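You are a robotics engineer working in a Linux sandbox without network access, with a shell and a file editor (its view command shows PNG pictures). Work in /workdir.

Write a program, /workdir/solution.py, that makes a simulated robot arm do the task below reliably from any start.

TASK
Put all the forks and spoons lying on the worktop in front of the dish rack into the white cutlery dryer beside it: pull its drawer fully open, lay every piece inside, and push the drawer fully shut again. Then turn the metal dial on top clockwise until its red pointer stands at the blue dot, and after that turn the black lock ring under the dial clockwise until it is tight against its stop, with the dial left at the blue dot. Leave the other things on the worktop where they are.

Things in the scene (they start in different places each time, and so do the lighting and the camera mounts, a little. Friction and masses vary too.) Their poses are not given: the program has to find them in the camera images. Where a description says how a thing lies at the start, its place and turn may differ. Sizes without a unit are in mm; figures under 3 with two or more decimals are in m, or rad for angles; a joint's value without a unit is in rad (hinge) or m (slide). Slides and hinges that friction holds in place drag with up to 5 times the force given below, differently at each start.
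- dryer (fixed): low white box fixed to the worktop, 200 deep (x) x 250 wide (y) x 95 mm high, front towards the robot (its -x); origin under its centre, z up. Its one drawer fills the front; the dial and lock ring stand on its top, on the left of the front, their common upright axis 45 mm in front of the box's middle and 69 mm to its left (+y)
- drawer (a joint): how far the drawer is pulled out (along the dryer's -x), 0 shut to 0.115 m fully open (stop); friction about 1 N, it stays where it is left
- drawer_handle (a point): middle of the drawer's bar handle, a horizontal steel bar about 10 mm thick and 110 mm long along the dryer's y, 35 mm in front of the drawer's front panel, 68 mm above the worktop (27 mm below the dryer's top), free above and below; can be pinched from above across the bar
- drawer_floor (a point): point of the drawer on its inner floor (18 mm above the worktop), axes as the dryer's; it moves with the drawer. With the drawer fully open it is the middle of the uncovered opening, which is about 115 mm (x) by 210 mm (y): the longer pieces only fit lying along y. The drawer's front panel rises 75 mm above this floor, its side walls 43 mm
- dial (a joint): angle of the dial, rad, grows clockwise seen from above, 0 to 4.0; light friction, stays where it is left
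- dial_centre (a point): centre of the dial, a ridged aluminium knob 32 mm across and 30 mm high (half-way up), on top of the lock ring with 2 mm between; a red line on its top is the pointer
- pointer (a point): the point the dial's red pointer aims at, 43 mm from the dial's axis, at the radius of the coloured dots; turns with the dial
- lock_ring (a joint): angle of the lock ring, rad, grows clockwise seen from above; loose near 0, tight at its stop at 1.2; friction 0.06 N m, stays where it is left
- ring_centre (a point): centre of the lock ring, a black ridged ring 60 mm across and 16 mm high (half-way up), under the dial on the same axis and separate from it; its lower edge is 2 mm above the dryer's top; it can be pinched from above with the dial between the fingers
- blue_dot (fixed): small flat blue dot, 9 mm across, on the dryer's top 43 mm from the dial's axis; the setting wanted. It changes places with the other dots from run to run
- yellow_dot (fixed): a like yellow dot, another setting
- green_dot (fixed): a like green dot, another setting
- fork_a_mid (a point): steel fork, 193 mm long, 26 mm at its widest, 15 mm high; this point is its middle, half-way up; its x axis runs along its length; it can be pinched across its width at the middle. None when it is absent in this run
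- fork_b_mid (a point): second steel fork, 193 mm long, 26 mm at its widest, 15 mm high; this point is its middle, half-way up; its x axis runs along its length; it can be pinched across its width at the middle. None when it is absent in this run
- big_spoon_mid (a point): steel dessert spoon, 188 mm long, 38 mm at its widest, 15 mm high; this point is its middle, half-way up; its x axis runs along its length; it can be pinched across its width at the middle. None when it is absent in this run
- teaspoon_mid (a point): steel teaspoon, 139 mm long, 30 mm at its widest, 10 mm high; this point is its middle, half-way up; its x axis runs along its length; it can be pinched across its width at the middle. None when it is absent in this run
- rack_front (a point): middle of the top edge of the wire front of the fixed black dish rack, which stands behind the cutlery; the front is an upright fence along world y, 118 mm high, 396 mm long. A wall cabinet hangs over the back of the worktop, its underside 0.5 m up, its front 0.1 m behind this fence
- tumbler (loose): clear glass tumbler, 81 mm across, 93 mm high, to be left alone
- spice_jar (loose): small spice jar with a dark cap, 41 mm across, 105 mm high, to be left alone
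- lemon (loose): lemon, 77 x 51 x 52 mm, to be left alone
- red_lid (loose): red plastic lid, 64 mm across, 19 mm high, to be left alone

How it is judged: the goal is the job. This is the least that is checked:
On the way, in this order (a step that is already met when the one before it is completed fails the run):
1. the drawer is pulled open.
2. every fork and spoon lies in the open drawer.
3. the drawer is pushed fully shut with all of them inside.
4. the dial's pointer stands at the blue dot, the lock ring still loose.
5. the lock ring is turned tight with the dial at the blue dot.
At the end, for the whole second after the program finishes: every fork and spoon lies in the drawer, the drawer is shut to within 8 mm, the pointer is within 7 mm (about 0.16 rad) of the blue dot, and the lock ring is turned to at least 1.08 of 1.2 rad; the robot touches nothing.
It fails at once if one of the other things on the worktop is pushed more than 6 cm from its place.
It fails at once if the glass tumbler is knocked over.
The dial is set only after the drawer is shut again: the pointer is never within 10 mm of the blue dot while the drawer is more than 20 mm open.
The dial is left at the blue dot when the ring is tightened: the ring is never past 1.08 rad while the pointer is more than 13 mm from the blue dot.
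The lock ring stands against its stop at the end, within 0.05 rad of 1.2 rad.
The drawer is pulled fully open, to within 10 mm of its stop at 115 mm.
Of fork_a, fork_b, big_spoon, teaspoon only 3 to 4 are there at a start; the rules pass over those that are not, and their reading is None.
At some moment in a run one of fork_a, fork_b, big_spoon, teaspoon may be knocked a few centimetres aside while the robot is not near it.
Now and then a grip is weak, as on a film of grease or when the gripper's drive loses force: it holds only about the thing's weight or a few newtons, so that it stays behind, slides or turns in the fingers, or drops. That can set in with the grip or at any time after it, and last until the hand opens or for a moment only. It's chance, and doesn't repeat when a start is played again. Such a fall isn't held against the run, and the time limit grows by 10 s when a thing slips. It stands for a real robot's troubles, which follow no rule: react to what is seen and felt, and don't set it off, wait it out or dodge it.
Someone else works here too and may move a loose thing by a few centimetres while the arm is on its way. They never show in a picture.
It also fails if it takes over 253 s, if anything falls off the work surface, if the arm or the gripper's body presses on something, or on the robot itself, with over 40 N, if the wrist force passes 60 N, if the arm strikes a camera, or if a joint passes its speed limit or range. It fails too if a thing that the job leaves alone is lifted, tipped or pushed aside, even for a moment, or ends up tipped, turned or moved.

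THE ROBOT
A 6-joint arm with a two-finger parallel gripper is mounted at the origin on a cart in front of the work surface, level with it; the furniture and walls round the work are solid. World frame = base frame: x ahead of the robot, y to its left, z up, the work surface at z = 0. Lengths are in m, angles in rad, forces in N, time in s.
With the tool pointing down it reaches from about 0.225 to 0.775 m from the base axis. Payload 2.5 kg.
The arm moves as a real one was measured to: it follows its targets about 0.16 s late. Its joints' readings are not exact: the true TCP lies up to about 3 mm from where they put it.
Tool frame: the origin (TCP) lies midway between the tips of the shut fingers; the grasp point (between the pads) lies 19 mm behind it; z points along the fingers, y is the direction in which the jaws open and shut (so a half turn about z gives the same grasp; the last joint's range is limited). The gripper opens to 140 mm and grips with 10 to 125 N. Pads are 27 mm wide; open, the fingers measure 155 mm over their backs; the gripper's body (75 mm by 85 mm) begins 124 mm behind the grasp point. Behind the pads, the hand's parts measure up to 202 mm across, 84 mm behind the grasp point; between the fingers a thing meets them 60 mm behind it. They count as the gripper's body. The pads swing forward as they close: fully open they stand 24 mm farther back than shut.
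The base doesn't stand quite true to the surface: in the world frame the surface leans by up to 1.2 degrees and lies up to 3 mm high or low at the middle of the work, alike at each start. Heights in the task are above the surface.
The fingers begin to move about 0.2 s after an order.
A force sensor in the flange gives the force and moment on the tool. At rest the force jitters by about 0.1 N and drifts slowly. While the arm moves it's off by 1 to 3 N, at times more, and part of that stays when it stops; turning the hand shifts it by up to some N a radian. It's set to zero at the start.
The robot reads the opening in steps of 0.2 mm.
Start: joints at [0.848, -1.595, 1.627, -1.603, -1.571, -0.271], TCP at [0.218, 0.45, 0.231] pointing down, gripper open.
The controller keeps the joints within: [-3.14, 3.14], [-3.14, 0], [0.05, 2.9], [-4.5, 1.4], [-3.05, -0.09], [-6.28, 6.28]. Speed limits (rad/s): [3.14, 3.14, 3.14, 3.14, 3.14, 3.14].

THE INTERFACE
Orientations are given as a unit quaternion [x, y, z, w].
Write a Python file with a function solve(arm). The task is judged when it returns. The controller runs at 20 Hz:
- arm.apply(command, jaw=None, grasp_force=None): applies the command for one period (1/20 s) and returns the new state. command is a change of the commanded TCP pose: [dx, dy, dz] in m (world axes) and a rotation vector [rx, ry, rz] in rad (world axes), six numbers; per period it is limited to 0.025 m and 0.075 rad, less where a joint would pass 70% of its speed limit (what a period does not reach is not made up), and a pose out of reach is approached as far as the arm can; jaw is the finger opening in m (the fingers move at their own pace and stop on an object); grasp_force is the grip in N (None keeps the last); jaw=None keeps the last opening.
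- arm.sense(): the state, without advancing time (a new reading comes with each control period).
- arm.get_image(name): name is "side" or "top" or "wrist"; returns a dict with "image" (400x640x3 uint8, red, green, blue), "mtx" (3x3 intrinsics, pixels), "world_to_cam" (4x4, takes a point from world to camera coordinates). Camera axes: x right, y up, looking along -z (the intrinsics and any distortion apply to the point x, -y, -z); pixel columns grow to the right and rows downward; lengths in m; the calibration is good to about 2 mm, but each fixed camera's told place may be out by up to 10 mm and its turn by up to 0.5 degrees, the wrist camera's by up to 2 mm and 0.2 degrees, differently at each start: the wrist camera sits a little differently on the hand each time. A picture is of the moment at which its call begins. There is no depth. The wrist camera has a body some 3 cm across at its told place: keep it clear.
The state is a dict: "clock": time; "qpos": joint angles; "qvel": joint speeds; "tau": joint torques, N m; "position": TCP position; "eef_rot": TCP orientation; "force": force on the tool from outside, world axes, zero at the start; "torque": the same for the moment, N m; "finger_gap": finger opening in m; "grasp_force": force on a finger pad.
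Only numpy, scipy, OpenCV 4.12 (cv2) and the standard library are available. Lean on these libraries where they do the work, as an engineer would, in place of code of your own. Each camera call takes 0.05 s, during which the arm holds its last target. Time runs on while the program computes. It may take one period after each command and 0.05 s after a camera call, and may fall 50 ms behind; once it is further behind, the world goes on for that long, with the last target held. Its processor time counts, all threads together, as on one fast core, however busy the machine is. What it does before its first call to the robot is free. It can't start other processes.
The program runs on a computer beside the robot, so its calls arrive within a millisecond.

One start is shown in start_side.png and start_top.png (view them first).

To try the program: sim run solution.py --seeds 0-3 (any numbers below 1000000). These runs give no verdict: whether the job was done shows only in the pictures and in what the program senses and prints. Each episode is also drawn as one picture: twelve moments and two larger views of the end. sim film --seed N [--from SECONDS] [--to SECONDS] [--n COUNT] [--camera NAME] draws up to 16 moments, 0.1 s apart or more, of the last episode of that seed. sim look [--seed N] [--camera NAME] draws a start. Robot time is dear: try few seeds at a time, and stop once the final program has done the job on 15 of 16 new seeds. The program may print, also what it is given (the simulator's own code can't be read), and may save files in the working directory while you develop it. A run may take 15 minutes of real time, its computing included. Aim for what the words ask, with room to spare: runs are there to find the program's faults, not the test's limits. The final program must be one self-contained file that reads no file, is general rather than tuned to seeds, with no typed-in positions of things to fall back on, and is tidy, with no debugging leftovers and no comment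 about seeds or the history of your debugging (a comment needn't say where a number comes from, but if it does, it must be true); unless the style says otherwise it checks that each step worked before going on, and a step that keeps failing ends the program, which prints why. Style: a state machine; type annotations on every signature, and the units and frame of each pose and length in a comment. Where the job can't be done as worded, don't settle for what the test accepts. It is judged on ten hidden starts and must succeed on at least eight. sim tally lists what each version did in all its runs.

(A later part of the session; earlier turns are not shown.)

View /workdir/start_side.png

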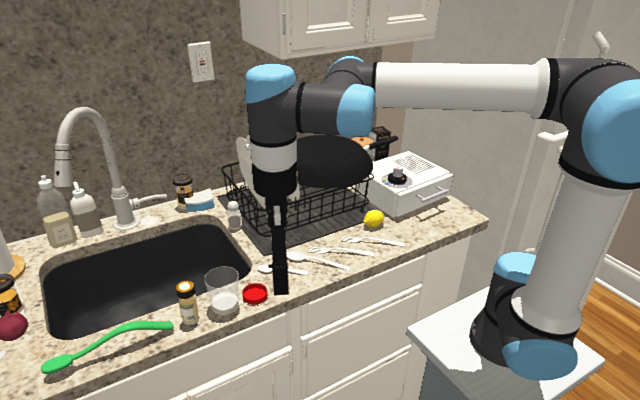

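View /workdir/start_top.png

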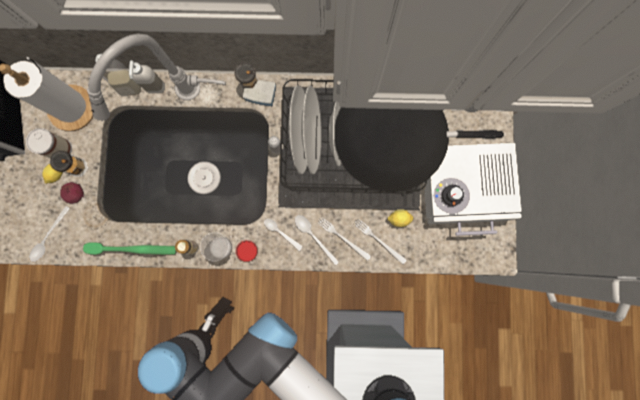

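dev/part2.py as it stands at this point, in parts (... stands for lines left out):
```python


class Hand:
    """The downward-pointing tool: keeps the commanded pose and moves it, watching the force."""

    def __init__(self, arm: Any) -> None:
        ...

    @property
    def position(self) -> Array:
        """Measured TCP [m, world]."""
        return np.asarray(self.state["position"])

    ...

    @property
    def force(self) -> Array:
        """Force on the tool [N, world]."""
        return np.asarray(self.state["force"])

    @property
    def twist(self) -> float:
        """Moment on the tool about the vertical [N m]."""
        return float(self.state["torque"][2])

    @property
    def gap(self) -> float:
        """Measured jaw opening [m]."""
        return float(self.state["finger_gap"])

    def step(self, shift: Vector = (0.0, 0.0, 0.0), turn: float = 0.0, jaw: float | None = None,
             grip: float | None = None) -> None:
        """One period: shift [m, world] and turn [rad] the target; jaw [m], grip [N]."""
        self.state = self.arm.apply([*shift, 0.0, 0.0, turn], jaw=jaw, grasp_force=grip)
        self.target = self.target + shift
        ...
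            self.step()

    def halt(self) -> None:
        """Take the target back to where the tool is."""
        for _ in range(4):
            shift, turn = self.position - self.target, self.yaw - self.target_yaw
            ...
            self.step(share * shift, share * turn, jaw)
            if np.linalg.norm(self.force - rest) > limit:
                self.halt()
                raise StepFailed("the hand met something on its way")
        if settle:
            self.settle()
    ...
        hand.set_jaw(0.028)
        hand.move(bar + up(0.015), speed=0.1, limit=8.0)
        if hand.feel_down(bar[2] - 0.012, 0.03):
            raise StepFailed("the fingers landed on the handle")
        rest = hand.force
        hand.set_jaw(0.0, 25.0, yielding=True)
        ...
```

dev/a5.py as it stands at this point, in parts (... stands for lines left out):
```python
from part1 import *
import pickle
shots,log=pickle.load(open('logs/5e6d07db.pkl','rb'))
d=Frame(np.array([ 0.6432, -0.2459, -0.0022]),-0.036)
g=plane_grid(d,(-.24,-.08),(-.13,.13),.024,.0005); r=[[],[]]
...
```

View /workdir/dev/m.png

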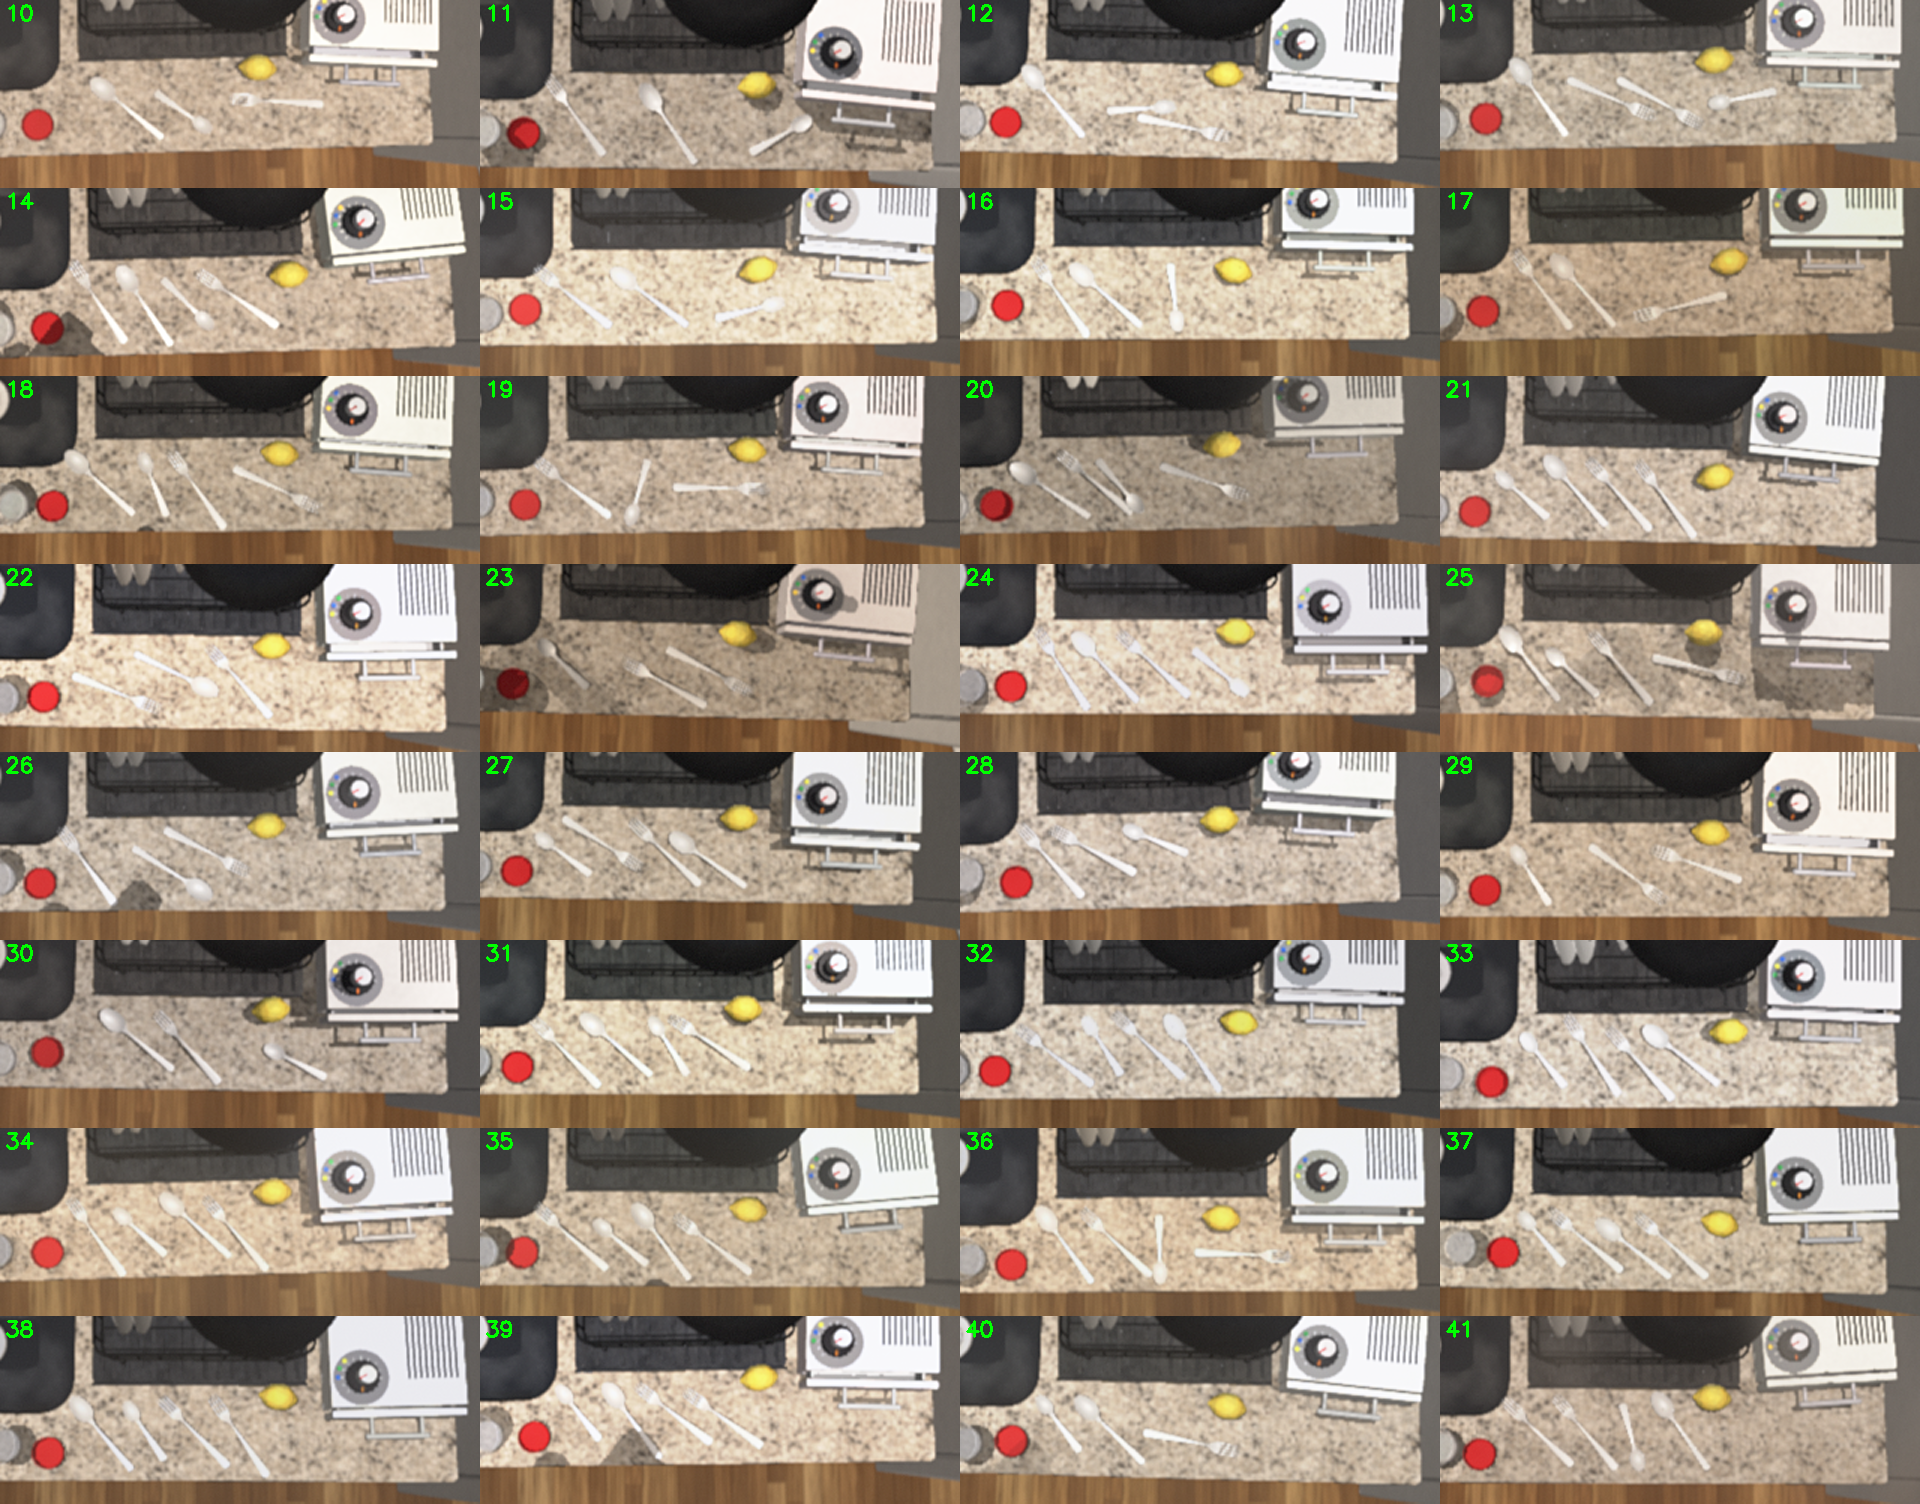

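```bash
cd /workdir/dev; python3 - <<'E'
s=open('part1.py').read()
def rep(a,b):
    global s
    assert s.count(a)==1,(a,s.count(a)); s=s.replace(a,b)
rep("PANEL_X = (-0.112, -0.100) ","PANEL_X = (-0.115, -0.103) ")
rep("-0.147, 0.068","-0.150, 0.068")
rep("OPENING_X = -BOX_HALF[0] - TRAVEL / 2           # middle of the uncovered opening\nOPENING_HALF = (0.0575, 0.105)\n",
    "WALL_Y = 0.105                                  # inner faces of the drawer's side walls\nOPENING_X = -0.159                              # middle of the uncovered opening\n")
rep("from scipy.spatial.transform","from scipy.spatial.distance import cdist\nfrom scipy.spatial.transform")
rep("from functools import cached_property\n","from functools import cached_property\nfrom itertools import product\n")
rep('''[:3, 3]    # [m, world]
''','''[:3, 3]    # [m, world]
        self.clear = np.zeros(self.image.shape[:2], np.float32)     # 1 where the worktop may show
        self.clear[1:-1, 1:-1] = 1.0
''')
rep("        self.centre = np.linalg.inv(world_to_cam)[:3, 3]    # [m, world]\n","")
rep('''    @cached_property
    def logs''','''    def hide(self, corners: Array) -> None:
        """Mark the pixels covered by the convex solid with these corners [m, world]."""
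        hull = cv2.convexHull(np.rint(self.project(corners)).astype(np.int32))
        cv2.fillConvexPoly(self.clear, hull, 0.0)

    @cached_property
    def logs''')
rep('''0.0, 0.3)
        return self.logs[..., 1] - 5.0 * warmth
''','''-0.05, 0.45)
        return self.logs[..., 1] - 5.0 * warmth

    @cached_property
    def tint(self) -> Array:
        """High on steel and low on the drawer's pinkish floor, which is just as bright."""
        tint = self.logs[..., 1] - (self.logs[..., 0] + self.logs[..., 2]) / 2
        return 30.0 * cv2.GaussianBlur(tint, (0, 0), 0.7)
''')
a=s.index('def bearing'); b=s.index('# ---------------------------------------------------------------------------- seeing the cutlery')
s=s[:a]+'''def hide_dryer(view: View, dryer: Frame) -> View:
    """The view with the box, its open drawer and the handle marked as hiding the worktop."""
    for x, y, z in (((-0.103, 0.103), 0.127, (0.0, BOX_TOP)),
                    ((PANEL_X[1] - TRAVEL, -0.1), WALL_Y + 0.007, (0.01, WALL_TOP)),
                    (np.subtract(PANEL_X, TRAVEL) + (-0.002, 0.002), 0.124, (0.01, PANEL_TOP)),
                    ((HANDLE_X - TRAVEL - 0.008, PANEL_X[0] - TRAVEL), 0.058, (0.06, 0.076))):
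        view.hide(dryer.world(list(product(x, (-y, y), z))))
    return view


def crossed_wall(view: View, empty: View, dryer: Frame) -> float | None:
    """y [m, dryer] of a side wall that something lies over; `empty` is from the same pose."""
    for y in (WALL_Y, -WALL_Y):
        xs, zs = np.meshgrid(OPENING_X + np.arange(-0.05, 0.052, 0.001),
                             WALL_TOP - np.array([0.009, 0.013]))
        face = dryer.world(np.dstack([xs, np.full_like(xs, y), zs]))
        brighter = view.sample(view.logs[..., 1], face) - empty.sample(empty.logs[..., 1], face)
        if np.count_nonzero(brighter.min(axis=0) > 0.3) >= 3:
            return y
    return None


def changed_area(view: View, before: View, dryer: Frame) -> float:
    """Area [m^2] of the drawer's floor that differs between two views from the same pose."""
    step = 0.001
    floor = plane_grid(dryer, (OPENING_X - 0.052, OPENING_X + 0.065), (-0.1, 0.1), FLOOR_Z, step)
    changed = np.zeros(floor.shape[:2], bool)
    for now, then, least in ((view.tint, before.tint, 0.3),
                             (view.logs[..., 1], before.logs[..., 1], 0.1)):
        change = view.sample(now, floor) - before.sample(then, floor)
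        changed |= abs(change - np.median(change)) > least
    solid = cv2.morphologyEx(changed.astype(np.uint8), cv2.MORPH_OPEN, np.ones((3, 3)))
    return np.count_nonzero(solid) * step ** 2


def dial_centre(view: View, dryer: Frame, dots: Array) -> Array:
    """The dial's axis [m, dryer] as this view shows it, given the dots' mean place [m, dryer]."""
    grid = dial_grid(dryer, 0.052, BOX_TOP)
    seen = [colour_patch(view, grid, colour, 100).mean(axis=0) for colour in DOT_COLOURS]
    return DIAL_AXIS + (dryer.local(np.mean(seen, axis=0)) - dots)[:2]


def read_dial(view: View, dryer: Frame, dots: Array) -> tuple[float, float]:
    """The clockwise turn left to bring the pointer to the blue dot, and the ring's angle [rad].

    `dots` is the mean place of the coloured dots [m, dryer].
    """
    centre = dial_centre(view, dryer, dots)

    def mark(colour: Colour, radius: float, z: float) -> Array:
        return dryer.local(colour_patch(view, dial_grid(dryer, radius, z), colour, 40))[:, :2] - centre

    def bearing(direction: Array) -> float:
        """Angle [rad] clockwise from the dryer's front, with the jump on the dial's blank side."""
        return float(wrap(np.arctan2(direction[1], -direction[0]) - 2.5) + 2.5)

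    line = mark(RED, 0.019, DIAL_TOP)
    along = cv2.fitLine(line.astype(np.float32), cv2.DIST_L2, 0, 0, 0)[:2, 0]
    pointer = bearing(along * np.sign(along @ line.mean(axis=0)))
    return (bearing(mark(BLUE, 0.052, BOX_TOP).mean(axis=0)) - pointer,
            bearing(mark(ORANGE, 0.030, RING_TOP).mean(axis=0)))


'''+s[b:]
rep("ORANGE = ((7, 120, 70), (24, 255, 255))\n","ORANGE = ((7, 120, 70), (24, 255, 255))\nDOT_COLOURS = (BLUE, GREEN, YELLOW)\n")
rep("Vector = Sequence[float] | np.ndarray\n","Vector = Sequence[float] | np.ndarray\nColour = tuple[tuple[int, int, int], tuple[int, int, int]]\n")
a=s.index('def colour_patch'); b=s.index('    if count < 2')
s=s[:a]+'''def colour_mask(view: View, grid: Array, colour: Colour) -> Array:
    """Non-zero where the grid [m, world] shows a colour."""
    hsv = cv2.cvtColor(view.sample(view.image, grid), cv2.COLOR_RGB2HSV).astype(np.int16)
    hsv[..., 0] -= 180 * (hsv[..., 0] > 160).astype(np.int16)
    return cv2.inRange(hsv, *colour)


def colour_patch(view: View, grid: Array, colour: Colour, least: int) -> Array:
    """Grid points [m, world] of the largest patch of a colour, of at least `least` points."""
    count, labels, stats, _ = cv2.connectedComponentsWithStats(colour_mask(view, grid, colour))
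'''+s[b:]
rep('''rough: Frame) -> Frame:
    """Exact pose of the dryer from its dots and vent slots in two wrist views."""''','''rough: Frame) -> tuple[Frame, Array]:
    """The dryer's exact pose and its dots' mean place [m, dryer], from two wrist views."""''')
rep("    for colour in (BLUE, GREEN, YELLOW):","    for colour in DOT_COLOURS:")
rep("    return Frame(Frame(axis, yaw).world([-DIAL_AXIS[0], -DIAL_AXIS[1], 0.0]), yaw)\n",
    "    dryer = Frame(Frame(axis, yaw).world([-DIAL_AXIS[0], -DIAL_AXIS[1], 0.0]), yaw)\n    return dryer, dryer.local(dots.mean(axis=0))\n")
rep("    length: float                   # [m]\n","    length: float                   # [m]\n    height: float                   # [m]\n")
rep('"fork", 0.193,','"fork", 0.193, 0.015,'); rep('"dessert spoon", 0.188,','"dessert spoon", 0.188, 0.015,\n         '); rep('"teaspoon", 0.139,','"teaspoon", 0.139, 0.010,')
rep('''    @cached_property
    def outline''','''    def girth(self, along: Array | float) -> Array:
        """Width [m] of the plan's convex hull at `along` [m, piece frame]."""
        widest = int(np.argmax(self.widths))
        corners = [1, widest, -2, -1]
        return np.interp(along / self.length + 0.5, np.take(self.stations, corners),
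                         np.take(self.widths, corners)) / 1000

    @cached_property
    def outline''')
a=s.index('def outline_fit')
s=s[:a-2]+'''
    def footprint(self) -> Array:
        """Points [m, world] along the middle and both sides of the piece's convex hull."""
        x = np.linspace(-0.5, 0.5, 40) * self.shape.length
        points = [np.column_stack([x, side * self.shape.girth(x), 0 * x]) for side in (-0.5, 0, 0.5)]
        return posed(self.pose[None], np.vstack(points))[0]

    def coincides(self, other: Piece) -> bool:
        """Whether two fits are of the same thing."""
        gaps = cdist(self.spine()[:, :2], other.spine(60)[:, :2]).min(axis=1)
        return bool(np.mean(gaps < 0.006) > 0.4)


def outline_fit(views: Sequence[View], poses: Array, outline: tuple[Array, Array],
                in_drawer: bool = False) -> Array:
    """Per pose, how much more like steel the inside of an outline [m] is than its outside."""
    points, normals = outline
    inside, outside = posed(poses, points - 0.0015 * normals), posed(poses, points + 0.002 * normals)
    total = 0.0
    for view in views:
        maps = (view.steel, view.tint) if in_drawer else (view.steel,)
        step = np.max([view.sample(m, inside) - view.sample(m, outside) for m in maps], axis=0)
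        seen = view.sample(view.clear, outside)
        total = total + ((np.tanh(step / 0.35) * seen).sum(axis=1)
                         / np.maximum(seen.sum(axis=1) + 0.15 * (1 - seen).sum(axis=1),
                                      0.65 * len(points)))
    return total / len(views)


def refine(views: Sequence[View], piece: Piece, reach: Vector, rounds: int,
           in_drawer: bool = False) -> Piece:
    """The best fit near a guess.

    `reach` bounds the change along and across the piece and in height [m], and in yaw and rise [rad].
    """
    axes = Frame(piece.middle, piece.yaw).axes

    def poses(changes: Array) -> Array:
        return piece.pose + np.hstack([changes[:, :3] @ axes.T, changes[:, 3:]])

    change, score = maximise(
        lambda changes: outline_fit(views, poses(changes), piece.shape.outline, in_drawer),
        reach, rounds)
    pose = poses(change[None])[0]
    return Piece(piece.shape, pose[:3], pose[3], pose[4], score)


def guess_pieces(view: View, grid: Array, each: int, in_drawer: bool = False) -> list[Piece]:
    """The `each` best matches of every shape's outline to the edges on a level grid [m, world]."""
    along = grid[1, 0] - grid[0, 0]
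    step, grid_yaw = np.linalg.norm(along), np.arctan2(along[1], along[0])
    slopes = 0.0
    for picture in (view.steel, view.tint) if in_drawer else (view.steel,):
        slopes = slopes + np.array(np.gradient(cv2.GaussianBlur(view.sample(picture, grid), (0, 0), 0.6)))
    slopes *= view.sample(view.clear, grid) / np.sqrt((slopes ** 2).sum(axis=0) + 0.15 ** 2)
    border = int(0.1 / step) + 1
    slopes = np.pad(slopes, ((0, 0), (border, border), (border, border)))
    rows, columns = grid.shape[:2]
    guesses = []
    for shape in SHAPES:
        points, normals = (part[::2] for part in shape.outline)
        best, best_turn = np.zeros((2, rows, columns), np.float32)
        for turn in np.radians(np.arange(0, 360, 3)):
            axes = Frame(np.zeros(3), turn).axes[:2].T
            total = np.zeros_like(best)
            for (row, column), normal in zip(np.rint(points @ axes / step).astype(int) + border,
                                             normals @ axes / -len(points)):
                for slope, weight in zip(slopes, normal):
                    total = cv2.scaleAdd(slope[row:row + rows, column:column + columns], weight, total)
            best_turn[total > best] = turn
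            best = np.maximum(best, total)
        peaks = np.argwhere((best > 0.25) & (best == cv2.dilate(best, np.ones((13, 13)))))
        for row, column in sorted(peaks, key=lambda peak: -best[tuple(peak)])[:each]:
            guesses.append(Piece(shape, grid[row, column], grid_yaw + float(best_turn[row, column])))
    return guesses


def find_pieces(view: View, grid: Array, each: int) -> list[Piece]:
    """The pieces that lie about level on a grid [m, world], the best fits first."""
    fits = [refine([view], guess, (0.008, 0.006, 0.009, 0.06, 0.0), 20)
            for guess in guess_pieces(view, grid, each)]
    found: list[Piece] = []
    for fit in sorted(fits, key=lambda piece: -piece.score):
        if fit.score > 0.72 and not any(fit.coincides(piece) for piece in found):
            found.append(fit)
    return found


def find_leaning(views: Sequence[View], dryer: Frame, wall: float) -> Piece | None:
    """The piece that leans on or lies over the drawer's side wall at y = `wall` [m, dryer]."""
    grid = plane_grid(dryer, (OPENING_X - 0.08, OPENING_X + 0.07), (wall - 0.15, wall + 0.15),
                      WALL_TOP - 0.01, 0.002)

    def leans(piece: Piece) -> bool:
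        spine = dryer.local(piece.spine(40))
        by_wall = abs(spine[:, 1] - wall) < 0.012
        return bool(np.any(by_wall & (spine[:, 2] > WALL_TOP - 0.025)) and spine[:, 2].min() > -0.015)

    fits = [refine(views, guess, (0.04, 0.012, 0.035, 0.12, 0.9), 50, in_drawer=True)
            for guess in guess_pieces(views[0], grid, 4, in_drawer=True)]
    best = max(filter(leans, fits), key=lambda piece: piece.score, default=None)
    if best is None:
        return None
    best = refine(views, best, (0.01, 0.004, 0.012, 0.04, 0.2), 40, in_drawer=True)
    return best if best.score > 0.6 else None


def bystanders(view: View, grid: Array) -> Array:
    """Points [m, world] of a grid that the lemon or the red lid covers."""
    vivid = colour_mask(view, grid, RED) | colour_mask(view, grid, LEMON)
    return grid[cv2.morphologyEx(vivid, cv2.MORPH_OPEN, np.ones((3, 3))) > 0]


def fence_line(view: View, grid: Array) -> float:
    """x [m, world] of the rack's fence: just behind the edge of the dark mat under the rack."""
    brightness = np.median(view.sample(view.logs[..., 1], grid), axis=1)
    half = len(brightness) // 2
    return float(grid[half + np.argmin(np.diff(brightness[half:])), 0, 0]) + MAT_LIP


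# ---------------------------------------------------------------------------- planning a pinch

@dataclass(frozen=True)
class Pinch:
    """Where and how to take hold of a piece."""

    tool: Frame         # TCP over the piece's axis, at the piece's height
    ahead: float        # [m, tool x] of the piece's middle
    jaw: float          # [m] opening on the way down
    finger_room: float  # [m] from the fingers to the nearest other thing
    hand_room: float    # [m] from the knuckles to the nearest tall thing


def room(points: Array, half_x: float, y_from: float, y_to: float) -> float:
    """Distance [m] of the nearest point [m, tool frame] to a mirrored pair of rectangles."""
    dx = abs(points[:, 0]) - half_x
    dy = abs(abs(points[:, 1]) - (y_from + y_to) / 2) - (y_to - y_from) / 2
    return float(np.min(np.maximum(dx, dy), initial=1.0))


def plan_pinch(piece: Piece, low: Array, tall: Array, bias: float) -> Pinch:
    """The pinch nearest `bias` [m, piece x] that keeps clear of low and tall points [m, world]."""
    yaw = wrap(piece.yaw - PINCH_YAW, np.pi) + PINCH_YAW
    pinches, merits = [], []
    for along, slack in product(np.arange(-0.04, 0.021, 0.005), (0.009, 0.003)):
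        tool = Frame(posed(piece.pose[None], np.array([[along, 0.0, 0.0]]))[0, 0], yaw)
        jaw = float(piece.shape.girth(along + PAD_HALF)) + slack
        pinch = Pinch(tool, tool.local(piece.middle)[0], jaw,
                      room(tool.local(low), PAD_HALF, jaw / 2, jaw / 2 + FINGER_THICK),
                      room(tool.local(tall), KNUCKLE_HALF, 0.0, jaw / 2 + KNUCKLE_OUT))
        pinches.append(pinch)
        merits.append(min(pinch.finger_room, 0.005) + min(pinch.hand_room, 0.008)
                      - 0.1 * abs(along - bias) + 0.2 * slack)
    return pinches[int(np.argmax(merits))]
'''
a=s.index('def maximise'); b=s.index('def posed')
s=s[:a]+'''def maximise(score: Callable[[Array], Array], reach: Vector, rounds: int) -> tuple[Array, float]:
    """The best parameters within `reach` of zero, and their score; `score` rates rows at once."""
    best = differential_evolution(
        lambda unit: -score(unit.T * reach), [(-1.0, 1.0)] * len(reach), x0=np.zeros(len(reach)),
        maxiter=rounds, popsize=16, tol=1e-3, recombination=0.9, polish=False, vectorized=True,
        updating="deferred", rng=0)
    return best.x * reach, -float(best.fun)


'''+s[b:]
rep("RED = ","LEMON = ((21, 130, 60), (38, 255, 255))\nRED = ")
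rep("# Colours as",'''MAT_LIP = 0.038                                 # [m] the rack's mat reaches this far before its fence

# The hand [m, tool frame].
PAD_HALF, FINGER_THICK = 0.0135, 0.0075
KNUCKLE_HALF, KNUCKLE_OUT = 0.020, 0.036        # along x, and along y beyond the pad's face
KNUCKLE_UP = 0.070                              # the fingers are slim for this far from their tips
CAMERA_AHEAD, CAMERA_ASIDE = 0.076, -0.013      # x and y of the wrist camera
WIDE = 0.14                                     # jaw opening that leaves the view free
PINCH_YAW = 1.3                                 # [rad, world] middle of the half turn of yaws used

# Colours as''')
open('part1.py','w').write(s)
E
cat > part2.py <<'E'


# ---------------------------------------------------------------------------- moving

PERIOD = 0.05           # [s]
CRUISE_Z = 0.18         # [m, world] TCP height that clears everything
BUMP_FORCE = 20.0       # [N] a free move that meets this has hit something
CREEP = 0.012           # [m/s] towards something hard that may be there
TOUCH = 0.007           # [m/s] onto something hard that is there


class Hand:
    """The downward-pointing tool: keeps the commanded pose and moves it, watching the force."""

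    def __init__(self, arm: Any) -> None:
        self.arm = arm
        self.state = arm.sense()
        self.target = self.position.copy()      # [m, world] commanded TCP
        self.target_yaw = self.yaw              # [rad, world] commanded

    @property
    def position(self) -> Array:
        """Measured TCP [m, world]."""
        return np.asarray(self.state["position"])

    @property
    def yaw(self) -> float:
        """Measured yaw [rad, world], within half a turn of +y."""
        axis = Rotation.from_quat(self.state["eef_rot"]).apply([1.0, 0.0, 0.0])
        return wrap(np.arctan2(axis[1], axis[0]) - np.pi / 2) + np.pi / 2

    @property
    def force(self) -> Array:
        """Force on the tool [N, world]."""
        return np.asarray(self.state["force"])

    @property
    def twist(self) -> float:
        """Moment on the tool about the vertical [N m]."""
        return float(self.state["torque"][2])

    @property
    def gap(self) -> float:
        """Measured jaw opening [m]."""
        return float(self.state["finger_gap"])

    def step(self, shift: Vector = (0.0, 0.0, 0.0), turn: float = 0.0, jaw: float | None = None,
             grip: float | None = None) -> None:
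        """One period: shift [m, world] and turn [rad] the target; jaw [m], grip [N]."""
        self.state = self.arm.apply([*shift, 0.0, 0.0, turn], jaw=jaw, grasp_force=grip)
        self.target = self.target + shift
        self.target_yaw += turn

    def settle(self) -> None:
        """Wait until the tool has caught up with its target."""
        for _ in range(20):
            if (np.linalg.norm(self.target - self.position) < 0.0004
                    and abs(self.target_yaw - self.yaw) < 0.002):
                return
            self.step()

    def halt(self) -> None:
        """Take the target back to where the tool is."""
        shift, turn = self.position - self.target, self.yaw - self.target_yaw
        count = int(max(np.linalg.norm(shift) / 0.02, abs(turn) / 0.06)) + 1
        for _ in range(count):
            self.step(shift / count, turn / count)

    def move(self, goal: Vector, yaw: float | None = None, jaw: float | None = None,
             speed: float = 0.3, limit: float = BUMP_FORCE, settle: bool = True) -> None:
        """Straight move to `goal` [m, world] and `yaw` [rad] at a peak `speed` [m/s]; jaw [m].

        Stops and fails if the force grows by more than `limit` [N].
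        """
        shift = np.asarray(goal) - self.target
        turn = 0.0 if yaw is None else yaw - self.target_yaw
        length = np.linalg.norm(shift)
        duration = max(1.5 * length / speed, 2.0 * np.sqrt(length), 1.25 * abs(turn), PERIOD)
        phase = np.linspace(0.0, 1.0, int(np.ceil(duration / PERIOD)) + 1)
        rest = np.linalg.norm(self.force)
        for share in np.diff(phase ** 2 * (3 - 2 * phase)):
            self.step(share * shift, share * turn, jaw)
            if np.linalg.norm(self.force) - rest > limit:
                self.halt()
                raise StepFailed("the hand met something on its way")
        if settle:
            self.settle()

    def rise(self, z: float = CRUISE_Z, speed: float = 0.3) -> None:
        """Go straight up to at least the height z [m, world] at a peak `speed` [m/s]."""
        if self.target[2] < z - 0.001:
            self.move(at_height(self.target, z), speed=speed, settle=False)

    def feel_down(self, lowest: float, speed: float, limit: float = 3.0) -> bool:
        """Sink at `speed` [m/s] to the height `lowest` [m, world]; True if `limit` [N] stops it."""
        rest = self.force[2]
        for _ in range(int(max(self.target[2] - lowest, 0.0) / speed / PERIOD) + 12):
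            if self.position[2] < lowest + 0.001:
                break
            self.step(up(np.clip(lowest - self.target[2], -speed * PERIOD, 0.0)))
            if self.force[2] - rest > limit:
                self.halt()
                return True
        return False

    def give(self, rest: Array) -> Array:
        """Shift [m, world] for one period that eases the force beyond `rest` [N, world]."""
        load = self.force - rest
        return np.clip(1e-5 * (load - np.clip(load, -4.0, 4.0)), -0.0004, 0.0004)

    def set_jaw(self, jaw: float, grip: float | None = None) -> None:
        """Move the fingers to `jaw` [m] with `grip` [N], yielding, and wait until they stand."""
        rest, gaps = self.force, []
        for _ in range(60):
            self.step(self.give(rest) if grip else up(0.0), jaw=jaw, grip=grip)
            gaps.append(self.gap)
            if abs(self.gap - jaw) < 0.001 or (len(gaps) > 9 and np.ptp(gaps[-4:]) < 0.0003):
                return

    def pinch(self, grip: float, least: float, most: float, what: str) -> None:
        """Close with `grip` [N]; fail unless the fingers stop between `least` and `most` [m]."""
        self.set_jaw(0.0, grip)
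        if not least < self.gap < most:
            raise StepFailed(f"closing on the {what} left a gap of {self.gap * 1000:.0f} mm")

    def release(self) -> None:
        """Open the fingers just enough to be free of what is between them."""
        self.set_jaw(min(self.gap + 0.010, WIDE))

    def look(self, camera: str = "wrist") -> View:
        return View(self.arm.get_image(camera))

    def look_from(self, above: Vector, yaw: float, z: float = CRUISE_Z, jaw: float = WIDE) -> View:
        """Wrist view with the camera over `above` and the TCP at height z [m, world]; jaw [m]."""
        self.rise(min(z, CRUISE_Z - 0.01))
        offset = CAMERA_AHEAD * heading(yaw) + CAMERA_ASIDE * heading(yaw - np.pi / 2)
        self.move(at_height(np.asarray(above) - offset, z), yaw, jaw)
        for _ in range(12):
            if abs(self.gap - jaw) > 0.01:
                self.step()
        return self.look()


# ---------------------------------------------------------------------------- the job

LANES = (0.028, -0.023, 0.011, -0.007)  # [m, dryer x] from the opening's middle, one per piece
CARRY_Z = 0.108                         # [m, dryer] TCP height with a piece, above the box
LEAN = 0.021                            # greatest slope of the worktop in the world frame
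HELD_GAP = 0.004                        # [m] fingers nearer than this hold nothing
MOST_FAILURES = 5                       # of one step, before the program gives up


class Step(Enum):
    FIND_DRYER = auto()
    OPEN_DRAWER = auto()
    SURVEY = auto()
    PICK = auto()
    RESCUE = auto()
    CARRY = auto()
    SET_DOWN = auto()
    LAY = auto()
    CHECK_DRAWER = auto()
    SHUT_DRAWER = auto()
    SET_DIAL = auto()
    TIGHTEN_RING = auto()
    DONE = auto()


# Where the job goes on after a step has failed; any other step is simply tried again.
AFTER_FAILURE = {
    Step.PICK: Step.SURVEY,
    Step.RESCUE: Step.CHECK_DRAWER,
    Step.CARRY: Step.CHECK_DRAWER,
    Step.SET_DOWN: Step.SURVEY,
    Step.LAY: Step.CHECK_DRAWER,
}


class Job:
    """The state machine: one method per step, which returns the next step or raises StepFailed."""

    dryer: Frame            # as the wrist camera sees it
    felt: Frame             # the same, at the height the fingers find
    dots: Array             # [m, dryer] mean place of the coloured dots
    opening: float          # [m] of the drawer when last seen
    ground: Array           # [m, world] last point of the worktop whose height was felt
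    fence: float            # [m, world x] of the rack's front
    piece: Piece            # the piece in hand, as it lay
    ahead: float            # [m, tool x] of its middle
    grip_gap: float         # [m] jaw opening with it in hand
    empty_drawer: View
    last_drawer: View

    def __init__(self, arm: Any) -> None:
        self.hand = Hand(arm)
        self.failures: Counter[Step] = Counter()
        self.lying: list[Piece] = []            # on the worktop, nearest the drawer first
        self.others = np.empty((0, 3))          # [m, world] points of the things to leave alone
        self.total = 0                          # pieces to stow
        self.stowed = 0
        self.opened = False                     # whether the drawer has been fully open yet
        self.wall = WALL_Y                      # [m, dryer y] the side wall a piece may lean on

    def run(self) -> None:
        step = Step.FIND_DRYER
        while step is not Step.DONE:
            try:
                step = getattr(self, step.name.lower())()
            except StepFailed as failure:
                self.failures[step] += 1
                self.say(f"{step.name} failed: {failure}")
                self.back_off()
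                if self.failures[step] >= MOST_FAILURES:
                    self.say(f"giving up: {step.name} keeps failing")
                    return
                step = AFTER_FAILURE.get(step, step)
        self.say(f"done: {self.stowed} pieces in the shut drawer, dial at blue, ring tight")

    def say(self, message: str) -> None:
        print(f"{self.hand.state['clock']:6.1f} s  {message}")

    def back_off(self) -> None:
        """Let go and rise, so that any step can start afresh."""
        self.lying = []
        self.hand.release()
        with suppress(StepFailed):
            self.hand.rise(speed=0.15)

    @property
    def square(self) -> float:
        """Tool yaw [rad, world] at which the jaws close along the dryer's x."""
        return self.dryer.yaw + np.pi / 2

    # ------------------------------------------------------------------ dryer and drawer

    def find_dryer(self) -> Step:
        """Locate the dryer by sight, and its height by touching its top."""
        hand = self.hand
        rough = spot_dryer(hand.look("top"))
        aside = 0.06 + 0.01 * self.failures[Step.FIND_DRYER]
        views = [hand.look_from(rough.world([x, aside, 0.0]), rough.yaw + np.pi / 2, 0.19)
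                 for x in (-0.16, -0.07)]
        self.dryer, self.dots = measure_dryer(views, rough)
        self.opening = measure_drawer(views[0], self.dryer)
        spot = self.dryer.world([-0.08, -0.03, BOX_TOP])
        hand.move(spot + up(0.05), self.square, 0.02, settle=False)
        hand.set_jaw(0.02)
        hand.move(spot + up(0.010), speed=0.12)
        if not hand.feel_down(spot[2] - 0.014, TOUCH):
            raise StepFailed("the dryer's top is not where it was seen")
        self.felt = replace(self.dryer, origin=at_height(self.dryer.origin, hand.position[2] - BOX_TOP))
        self.ground = hand.position - up(BOX_TOP)
        hand.rise(spot[2] + 0.025)
        self.say(f"dryer at {np.round(self.felt.origin, 3)}, yaw {self.dryer.yaw:.3f}")
        return Step.OPEN_DRAWER

    def see_drawer(self) -> View:
        """Look into the drawer, always from the same pose, and note how far it is out."""
        view = self.hand.look_from(self.dryer.world([OPENING_X, 0.02, 0.0]), self.square)
        self.opening = measure_drawer(view, self.dryer)
        return view

    def slide_drawer(self, goal: float) -> View:
        """Move the drawer by its handle against the stop at the opening `goal` [m], and look."""
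        hand = self.hand
        if self.failures[Step.OPEN_DRAWER] or self.failures[Step.SHUT_DRAWER]:
            self.see_drawer()
        bar = self.felt.world([HANDLE_X - self.opening, 0.0, HANDLE_Z])
        hand.move(bar + up(0.05), self.square, 0.028, settle=False)
        hand.set_jaw(0.028)
        hand.move(bar + up(0.012), speed=0.12)
        if hand.feel_down(bar[2] - 0.012, 1.5 * CREEP):
            raise StepFailed("the fingers landed on the handle")
        rest = hand.force
        hand.pinch(25.0, 0.005, 0.016, "handle")
        way = heading(self.dryer.yaw) * (-1.0 if goal > 0 else 1.0)
        end, speed = self.felt.world([HANDLE_X - goal, 0.0, HANDLE_Z]), 0.0
        while (left := (end - hand.target) @ way) > -0.008 and (rest - hand.force) @ way < 14.0:
            speed = min(speed + 0.01, 0.06, TOUCH + 2.0 * max(left - 0.003, 0.0))
            ease = hand.give(rest)
            hand.step(way * (speed * PERIOD - ease @ way) + ease)
        hand.halt()
        hand.set_jaw(0.028)
        view = self.see_drawer()
        self.say(f"drawer {self.opening * 1000:.0f} mm out")
        return view

    def open_drawer(self) -> Step:
        view = self.slide_drawer(TRAVEL)
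        if self.opening < TRAVEL - 0.004:
            raise StepFailed("the drawer is not fully open")
        if self.opened:
            return Step.CHECK_DRAWER
        self.opened, self.empty_drawer, self.last_drawer = True, view, view
        return Step.SURVEY

    def shut_drawer(self) -> Step:
        self.slide_drawer(0.0)
        if self.opening > 0.003:
            raise StepFailed("the drawer is not fully shut")
        return Step.SET_DIAL

    # ------------------------------------------------------------------ cutlery

    def survey(self) -> Step:
        """Look over the worktop in front of the rack for the pieces still to be stowed."""
        aside = 0.35 + 0.03 * (self.failures[Step.SURVEY] + self.failures[Step.PICK]) % 0.09
        spot = Frame(self.dryer.world([OPENING_X, 0.0, 0.0]) + [0.0, aside, 0.0], 0.0)
        view = hide_dryer(self.hand.look_from(spot.origin, 0.0, 0.25), self.dryer)
        grid = plane_grid(spot, (-0.15, 0.13), (-0.32, 0.38), 0.008, 0.002)
        self.lying = sorted(find_pieces(view, grid, 8), key=lambda piece: piece.middle[1])
        self.others = bystanders(view, grid)
        self.fence = fence_line(view, grid[:, 100:250])
        self.total = max(self.total, sum(piece.score > 0.8 for piece in self.lying))
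        self.say(f"on the worktop: {', '.join(p.shape.name for p in self.lying) or 'nothing'}")
        if self.lying:
            return Step.PICK
        if not self.total:
            raise StepFailed("no cutlery is to be seen")
        return Step.SHUT_DRAWER if self.stowed >= self.total else Step.RESCUE

    def pick(self) -> Step:
        """Find the next piece again from close by, for it may have been moved, and lift it."""
        known = self.lying.pop(0)
        yaw = wrap(known.yaw - PINCH_YAW, np.pi) + PINCH_YAW
        view = self.hand.look_from(known.middle + 0.025 * heading(yaw), yaw, CRUISE_Z + 0.01)
        hide_dryer(view, self.dryer)
        grid = plane_grid(Frame(known.middle, yaw), (-0.17, 0.15), (-0.1, 0.1), 0.0, 0.002)
        found = find_pieces(view, grid, 4)
        piece = min(found, key=lambda p: np.linalg.norm(p.middle - known.middle), default=None)
        if piece is None or np.linalg.norm(piece.middle - known.middle) > 0.025:
            raise StepFailed(f"the {known.shape.name} is no longer where it was")
        piece = refine([view], piece, (0.003, 0.002, 0.005, 0.02, 0.0), 25)
        neighbours = [other.footprint() for other in found + self.lying if not other.coincides(piece)]
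        walls = plane_grid(self.dryer, (PANEL_X[1] - TRAVEL, -0.1), (WALL_Y, WALL_Y + 0.006), 0.0, 0.003)
        low = np.vstack([bystanders(view, grid), walls.reshape(-1, 3), *neighbours])
        doubt = 0.002 + LEAN * np.linalg.norm((piece.middle - self.ground)[:2])
        touched = self.take(piece, low, self.ground[2] + doubt, self.ground[2] - doubt - 0.002)
        if touched is not None and touched[2] < self.ground[2] + doubt:
            self.ground = touched
        self.draw_clear()
        return Step.CARRY

    def rescue(self) -> Step:
        """Take a piece that has fallen onto a side wall of the drawer."""
        aside = self.wall + 0.02 + 0.015 * self.failures[Step.RESCUE]
        views = [self.hand.look_from(self.dryer.world([OPENING_X + x, aside, 0.0]), self.square, 0.22)
                 for x in (0.0, -0.06, 0.05)]
        piece = find_leaning(views, self.dryer, self.wall)
        if piece is None:
            raise StepFailed("a piece is neither on the worktop nor lying in the drawer")
        self.say(f"a {piece.shape.name} leans on the drawer's wall")
        z = piece.middle[2] + self.felt.origin[2] - self.dryer.origin[2]
        self.take(piece, np.empty((0, 3)), z + 0.012, z - 0.012)
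        self.wall = WALL_Y
        return Step.CARRY

    def tall_points(self) -> Array:
        """Points [m, world] of the open drawer's panel, the box's corner and the rack's fence."""
        panel = plane_grid(self.dryer, np.subtract(PANEL_X, TRAVEL), (-0.122, 0.123), 0.0, 0.004)
        box = plane_grid(self.dryer, (-BOX_HALF[0], -0.08), (-0.125, 0.126), 0.0, 0.005)
        fence = plane_grid(Frame(self.dryer.origin * [0, 1, 0], 0.0),
                           (self.fence, self.fence + 0.02), (0.15, 0.58), 0.0, 0.005)
        return np.vstack([part.reshape(-1, 3) for part in (panel, box, fence)])

    def take(self, piece: Piece, low: Array, highest: float, lowest: float) -> Array | None:
        """Pinch a piece whose support is between two heights [m, world], clear of `low` [m, world].

        Returns the point [m, world] at which the fingers touched down, if they did.
        """
        hand = self.hand
        tries = self.failures[Step.PICK] + self.failures[Step.RESCUE] + self.failures[Step.CARRY]
        pinch = plan_pinch(piece, low, self.tall_points(), (0.0, 0.0, -0.015, 0.01)[tries % 4])
        spot = pinch.tool.origin
        free = highest + 0.015      # TCP height down to which nothing can be in the way
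        if pinch.finger_room < 0.003:
            free += 0.012
        if pinch.hand_room < 0.003 and abs(piece.rise) < 0.1:
            free = max(free, self.felt.origin[2] + 0.12 - KNUCKLE_UP)
        hand.move(at_height(spot, max(self.felt.origin[2] + CARRY_Z, free + 0.02)),
                  pinch.tool.yaw, pinch.jaw, settle=False)
        hand.set_jaw(pinch.jaw)
        hand.move(at_height(spot, free), speed=0.2)
        stopped = hand.feel_down(highest, CREEP) or hand.feel_down(lowest, TOUCH)
        touched = hand.position if stopped else None
        if stopped:
            hand.move(hand.target + up(0.003))
        hand.pinch(40.0, HELD_GAP, pinch.jaw, piece.shape.name)
        self.piece, self.ahead, self.grip_gap = piece, pinch.ahead, hand.gap
        return touched

    def draw_clear(self) -> None:
        """Draw the piece in hand out from under the drawer if its end lies there."""
        points = self.dryer.local(self.piece.footprint())
        beside = (points[:, 0] > PANEL_X[0] - TRAVEL - 0.012)
        under = BOX_HALF[1] + 0.010 - np.min(points[beside, 1], initial=1.0)
        if under > 0:
            way = heading(self.hand.target_yaw)
            if way @ heading(self.square) < 0.7:
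                way = heading(self.square)
            self.hand.move(self.hand.target + way * under / (way @ heading(self.square)) + up(0.001),
                           speed=0.06)

    def free_spot(self) -> Array:
        """The place [m, world] near the drawer with most room for a piece lying along the dryer's y."""
        things = np.vstack([self.others, *(piece.footprint() for piece in self.lying)])
        spots = plane_grid(self.felt, (OPENING_X - 0.04, OPENING_X), (0.245, 0.5), 0.0, 0.01).reshape(-1, 3)
        merits = [min(room(Frame(spot, self.square).local(things), 0.11, 0.0, 0.02), 0.025)
                  - 0.02 * np.linalg.norm(spot - spots[len(spots) // 2] * [1, 0, 1] - spots[0] * [0, 1, 0])
                  for spot in spots]
        return spots[int(np.argmax(merits))]

    def check_held(self) -> None:
        if self.hand.gap < HELD_GAP:
            raise StepFailed(f"the {self.piece.shape.name} slipped out of the fingers")

    def carry(self) -> Step:
        """Bring the piece beside the drawer, in line with it, and see how it sits in the fingers."""
        hand, shape = self.hand, self.piece.shape
        turn = wrap(self.piece.yaw - hand.target_yaw)
        depth = shape.height / 2 - 0.003 + self.dryer.origin[2] - self.felt.origin[2]
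        height = max(self.felt.origin[2] + CARRY_Z, hand.target[2] + 0.06)
        hand.rise(height, speed=0.2)
        self.check_held()
        hand.move(at_height(self.dryer.world([OPENING_X - 0.02, 0.245, 0.0]), height), self.square)
        self.check_held()
        tool = Frame(hand.position, hand.yaw)
        points, normals = shape.outline
        front = points[:, 0] * np.cos(turn) + self.ahead > PAD_HALF + 0.005
        expected = np.array([*tool.world([self.ahead, 0.0, depth]), tool.yaw + turn, 0.0])
        view = hand.look()

        def fit(changes: Array) -> Array:
            poses = expected + np.hstack([changes[:, :2] @ tool.axes[:, :2].T, 0 * changes[:, :1],
                                          changes[:, 2:], 0 * changes[:, :1]])
            return outline_fit([view], poses, (points[front], normals[front]))

        (slid, aside, skew), score = maximise(fit, (0.02, 0.005, 0.1), 30)
        print("   inhand", round(score, 2), np.round([slid * 1000, aside * 1000, skew, self.ahead * 1000, hand.gap * 1000, self.grip_gap * 1000], 2))
        spare = WALL_Y - shape.length / 2       # room at each end of the piece in the drawer
        if score < 0.6 or abs(slid) > 0.5 * spare or abs(self.piece.rise) > 0.2:
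            self.say(f"the {shape.name} sits badly in the fingers")
            return Step.SET_DOWN
        self.ahead += slid
        return Step.LAY

    def set_down(self) -> Step:
        """Put the piece back on the worktop, gripping lightly so that it can swing level."""
        hand = self.hand
        spot = self.free_spot() - self.ahead * heading(self.square)
        hand.move(at_height(spot, hand.target[2]))
        hand.step(grip=10.0)
        if not hand.feel_down(self.ground[2] + 0.028, 0.04, 8.0):
            hand.feel_down(self.ground[2] + 0.009, CREEP, 8.0)
        raise StepFailed("the piece had to be put down for a new grip")

    def lay(self) -> Step:
        """Lower the piece into its lane of the drawer and let go."""
        hand = self.hand
        spot = self.felt.world([OPENING_X + LANES[self.stowed % len(LANES)], -self.ahead, FLOOR_Z])
        hand.move(at_height(spot, hand.target[2]))
        self.check_held()
        if not hand.feel_down(spot[2] + (0.034 if self.stowed else 0.016), 0.06, 5.0):
            hand.feel_down(spot[2] + 0.007, CREEP)
        print("   lay", np.round((hand.position - spot) * 1000, 1), round(hand.gap * 1000, 1))
        hand.release()
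        return Step.CHECK_DRAWER

    def check_drawer(self) -> Step:
        """See that the drawer is still open, that nothing lies on its walls, and what is new in it."""
        view = self.see_drawer()
        if self.opening < TRAVEL - 0.005:
            return Step.OPEN_DRAWER
        wall = crossed_wall(view, self.empty_drawer, self.dryer)
        if wall is not None:
            self.wall = wall
            return Step.RESCUE
        print("   changed", round(changed_area(view, self.last_drawer, self.dryer) * 1e6), self.opening)
        if changed_area(view, self.last_drawer, self.dryer) > 0.0004:
            self.stowed += 1
            self.failures.clear()
            self.say(f"{self.stowed} of {self.total} pieces lie in the drawer")
        self.last_drawer = view
        return Step.PICK if self.lying else Step.SURVEY

    # ------------------------------------------------------------------ dial and ring

    def see_dial(self) -> tuple[float, float]:
        """The clockwise turn [rad] the dial still needs, and the ring's angle [rad]."""
        above = self.dryer.world([DIAL_AXIS[0] - 0.015, DIAL_AXIS[1] + 0.015, 0.0])
        turn, ring = read_dial(self.hand.look_from(above, self.square, jaw=0.08), self.dryer, self.dots)
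        self.say(f"pointer {turn:.2f} rad before the blue dot, ring at {ring:.2f} rad")
        return turn, ring

    def straddle(self, z: float, yaw: float, jaw: float) -> None:
        """Lower the open fingers round the dial's axis to the height z [m, dryer]; jaw [m]."""
        hand = self.hand
        hand.move(self.felt.world([*DIAL_AXIS, DIAL_TOP + 0.012]), yaw, jaw)
        hand.set_jaw(jaw)
        hand.move(self.felt.world([*DIAL_AXIS, z + 0.016]), speed=0.05, limit=8.0)
        if hand.feel_down(self.felt.origin[2] + z, CREEP):
            raise StepFailed("the fingers landed on the dial or the ring")

    def set_dial(self) -> Step:
        hand = self.hand
        turn, _ = self.see_dial()
        if abs(turn) > 0.06:
            stroke = float(np.clip(turn, -2.0, 2.0))
            self.straddle(RING_TOP + 0.009, self.square + stroke / 2, 0.052)
            rest = hand.force
            hand.pinch(25.0, 0.026, 0.038, "dial")
            count = int(abs(stroke) / 0.6 / PERIOD) + 1
            for _ in range(count):
                hand.step(hand.give(rest), -stroke / count)
            hand.settle()
            hand.set_jaw(0.052)
            if abs(self.see_dial()[0]) > 0.06:
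                raise StepFailed("the pointer is not at the blue dot yet")
        return Step.TIGHTEN_RING

    def tighten_ring(self) -> Step:
        """Turn the ring until its stop is felt; the jaws sweep past the rack's side, not towards it."""
        hand = self.hand
        turn, angle = self.see_dial()
        if abs(turn) > 0.1:
            return Step.SET_DIAL
        self.straddle(BOX_TOP + 0.002, self.square + 0.2 - max(angle, 0.0) / 2, 0.082)
        rest = hand.force
        hand.pinch(40.0, 0.052, 0.067, "lock ring")
        end, twist = hand.target_yaw - (RING_STOP - angle), hand.twist
        while (left := hand.target_yaw - end) > -0.2 and hand.twist - twist < 0.9:
            hand.step(hand.give(rest), -min(0.5, 0.1 + 2.0 * max(left - 0.1, 0.0)) * PERIOD)
        tight = hand.twist - twist >= 0.9
        hand.halt()
        hand.set_jaw(0.082)
        turn, angle = self.see_dial()
        if not tight or angle < RING_STOP - 0.07:
            raise StepFailed("the ring is not against its stop")
        return Step.DONE if abs(turn) < 0.1 else Step.SET_DIAL


def solve(arm: Any) -> None:
    Job(arm).run()
E
sed -i 's/^from dataclasses import/from collections import Counter\nfrom contextlib import suppress\nfrom dataclasses import/' part1.py
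cat > t2.py <<'E'
from part1 import *
import pickle
top=pickle.load(open('p0.pkl','rb'))[1]['top']
for s in range(4,42):
    top['image']=cv2.imread(f'../pics/look_{s}.png')[...,::-1].copy()
    try: r=spot_dryer(View(top)); print(s,np.round(r.origin,3),round(r.yaw,2),end=' | ')
    except Exception as e: print(s,e)
shots,log=pickle.load(open('logs/5e6d07db.pkl','rb'))
d,dots=measure_dryer([View(shots[2]),View(shots[1])],spot_dryer(View(shots[0])))
V=[View(shots[i]) for i in (4,12,19,26,33)]
print(); print([(measure_drawer(b,d),crossed_wall(b,V[0],d),changed_area(b,a,d)) for a,b in zip(V,V[1:])])
print([read_dial(View(shots[i]),d,dots) for i in (1,2,36,37,38,39)])
for i in (6,7):
  v=hide_dryer(View(shots[i]),d); g=plane_grid(Frame(d.world([OPENING_X,0,0])+[0,.35,0],0), (-0.15, 0.13), (-0.32, 0.38), 0.008, 0.002)
  print([(p.shape.name,np.round(p.pose,3),round(p.score,2)) for p in find_pieces(v,g,8)],fence_line(v,g[:,100:250]))
E
python3 t2.py
```

```text
4 [ 0.659 -0.212  0.   ] -0.05 | 5 [ 0.617 -0.206  0.   ] 0.0 | 6 [ 0.656 -0.221  0.   ] -0.05 | 7 [ 0.698 -0.191  0.   ] -0.05 | 8 [ 0.632 -0.206  0.   ] 0.1 | 9 [ 0.665 -0.242  0.   ] 0.05 | 10 [ 0.68  -0.197  0.   ] 0.0 | 11 [ 0.614 -0.23   0.   ] -0.1 | 12 [ 0.632 -0.2    0.   ] -0.1 | 13 [ 0.68  -0.236  0.   ] -0.05 | 14 [ 0.662 -0.227  0.   ] 0.1 | 15 [ 0.68  -0.227  0.   ] -0.1 | 16 [ 0.689 -0.221  0.   ] 0.0 | 17 [ 0.689 -0.236  0.   ] 0.0 | 18 [ 0.65  -0.221  0.   ] -0.05 | 19 [ 0.656 -0.203  0.   ] -0.05 | 20 [ 0.686 -0.203  0.   ] 0.0 | 21 [ 0.629 -0.203  0.   ] -0.16 | 22 [ 0.626 -0.224  0.   ] 0.0 | 23 [ 0.65  -0.221  0.   ] -0.16 | 24 [ 0.641 -0.242  0.   ] 0.0 | 25 [ 0.638 -0.218  0.   ] -0.05 | 26 [ 0.647 -0.221  0.   ] 0.05 | 27 [ 0.629 -0.2    0.   ] -0.05 | 28 [ 0.692 -0.191  0.   ] -0.05 | 29 [ 0.614 -0.221  0.   ] 0.0 | 30 [ 0.647 -0.227  0.   ] 0.0 | 31 [ 0.668 -0.218  0.   ] 0.0 | 32 [ 0.662 -0.206  0.   ] 0.0 | 33 [ 0.653 -0.236  0.   ] -0.05 | 34 [ 0.635 -0.209  0.   ] 0.05 | 35 [ 0.641 -0.218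  0.   ] 0.1 | 36 [ 0.629 -0.236  0.   ] 0.0 | 37 [ 0.608 -0.227  0.   ] 0.0 | 38 [ 0.611 -0.236  0.   ] 0.0 | 39 [ 0.671 -0.23   0.   ] 0.0 | 40 [ 0.647 -0.242  0.   ] -0.1 | 41 [ 0.65  -0.221  0.   ] 0.05 | 
[(0.11425000000000012, None, np.float64(0.0015069999999999999)), (0.11425000000000012, None, np.float64(0.00225)), (0.11425000000000012, None, np.float64(0.003182)), (0.1140000000000001, None, np.float64(0.004463))]
[(1.057672726524195, 0.04194443897551903), (1.0512728730703398, 0.043358487796977485), (1.0608236760562724, 0.04545551175123519), (0.015594666270358992, 0.04793497243496381), (0.01648085731732163, 0.04778788413044266), (0.0103328597200667, 1.2095269494072716)]
[('dessert spoon', array([0.459, 0.334, 0.01 , 0.602, 0.   ]), 0.98), ('fork', array([0.464, 0.126, 0.003, 0.878, 0.   ]), 0.96), ('teaspoon', array([ 4.460e-01, -6.800e-02, -3.000e-03,  4.316e+00,  0.000e+00]), 0.96), ('fork', array([ 0.467,  0.287, -0.003,  0.823,  0.   ]), 0.92)] 0.5922563782346744
[('teaspoon', array([ 0.45 , -0.067,  0.006,  4.31 ,  0.   ]), 0.97)] 0.6382563782346744
```

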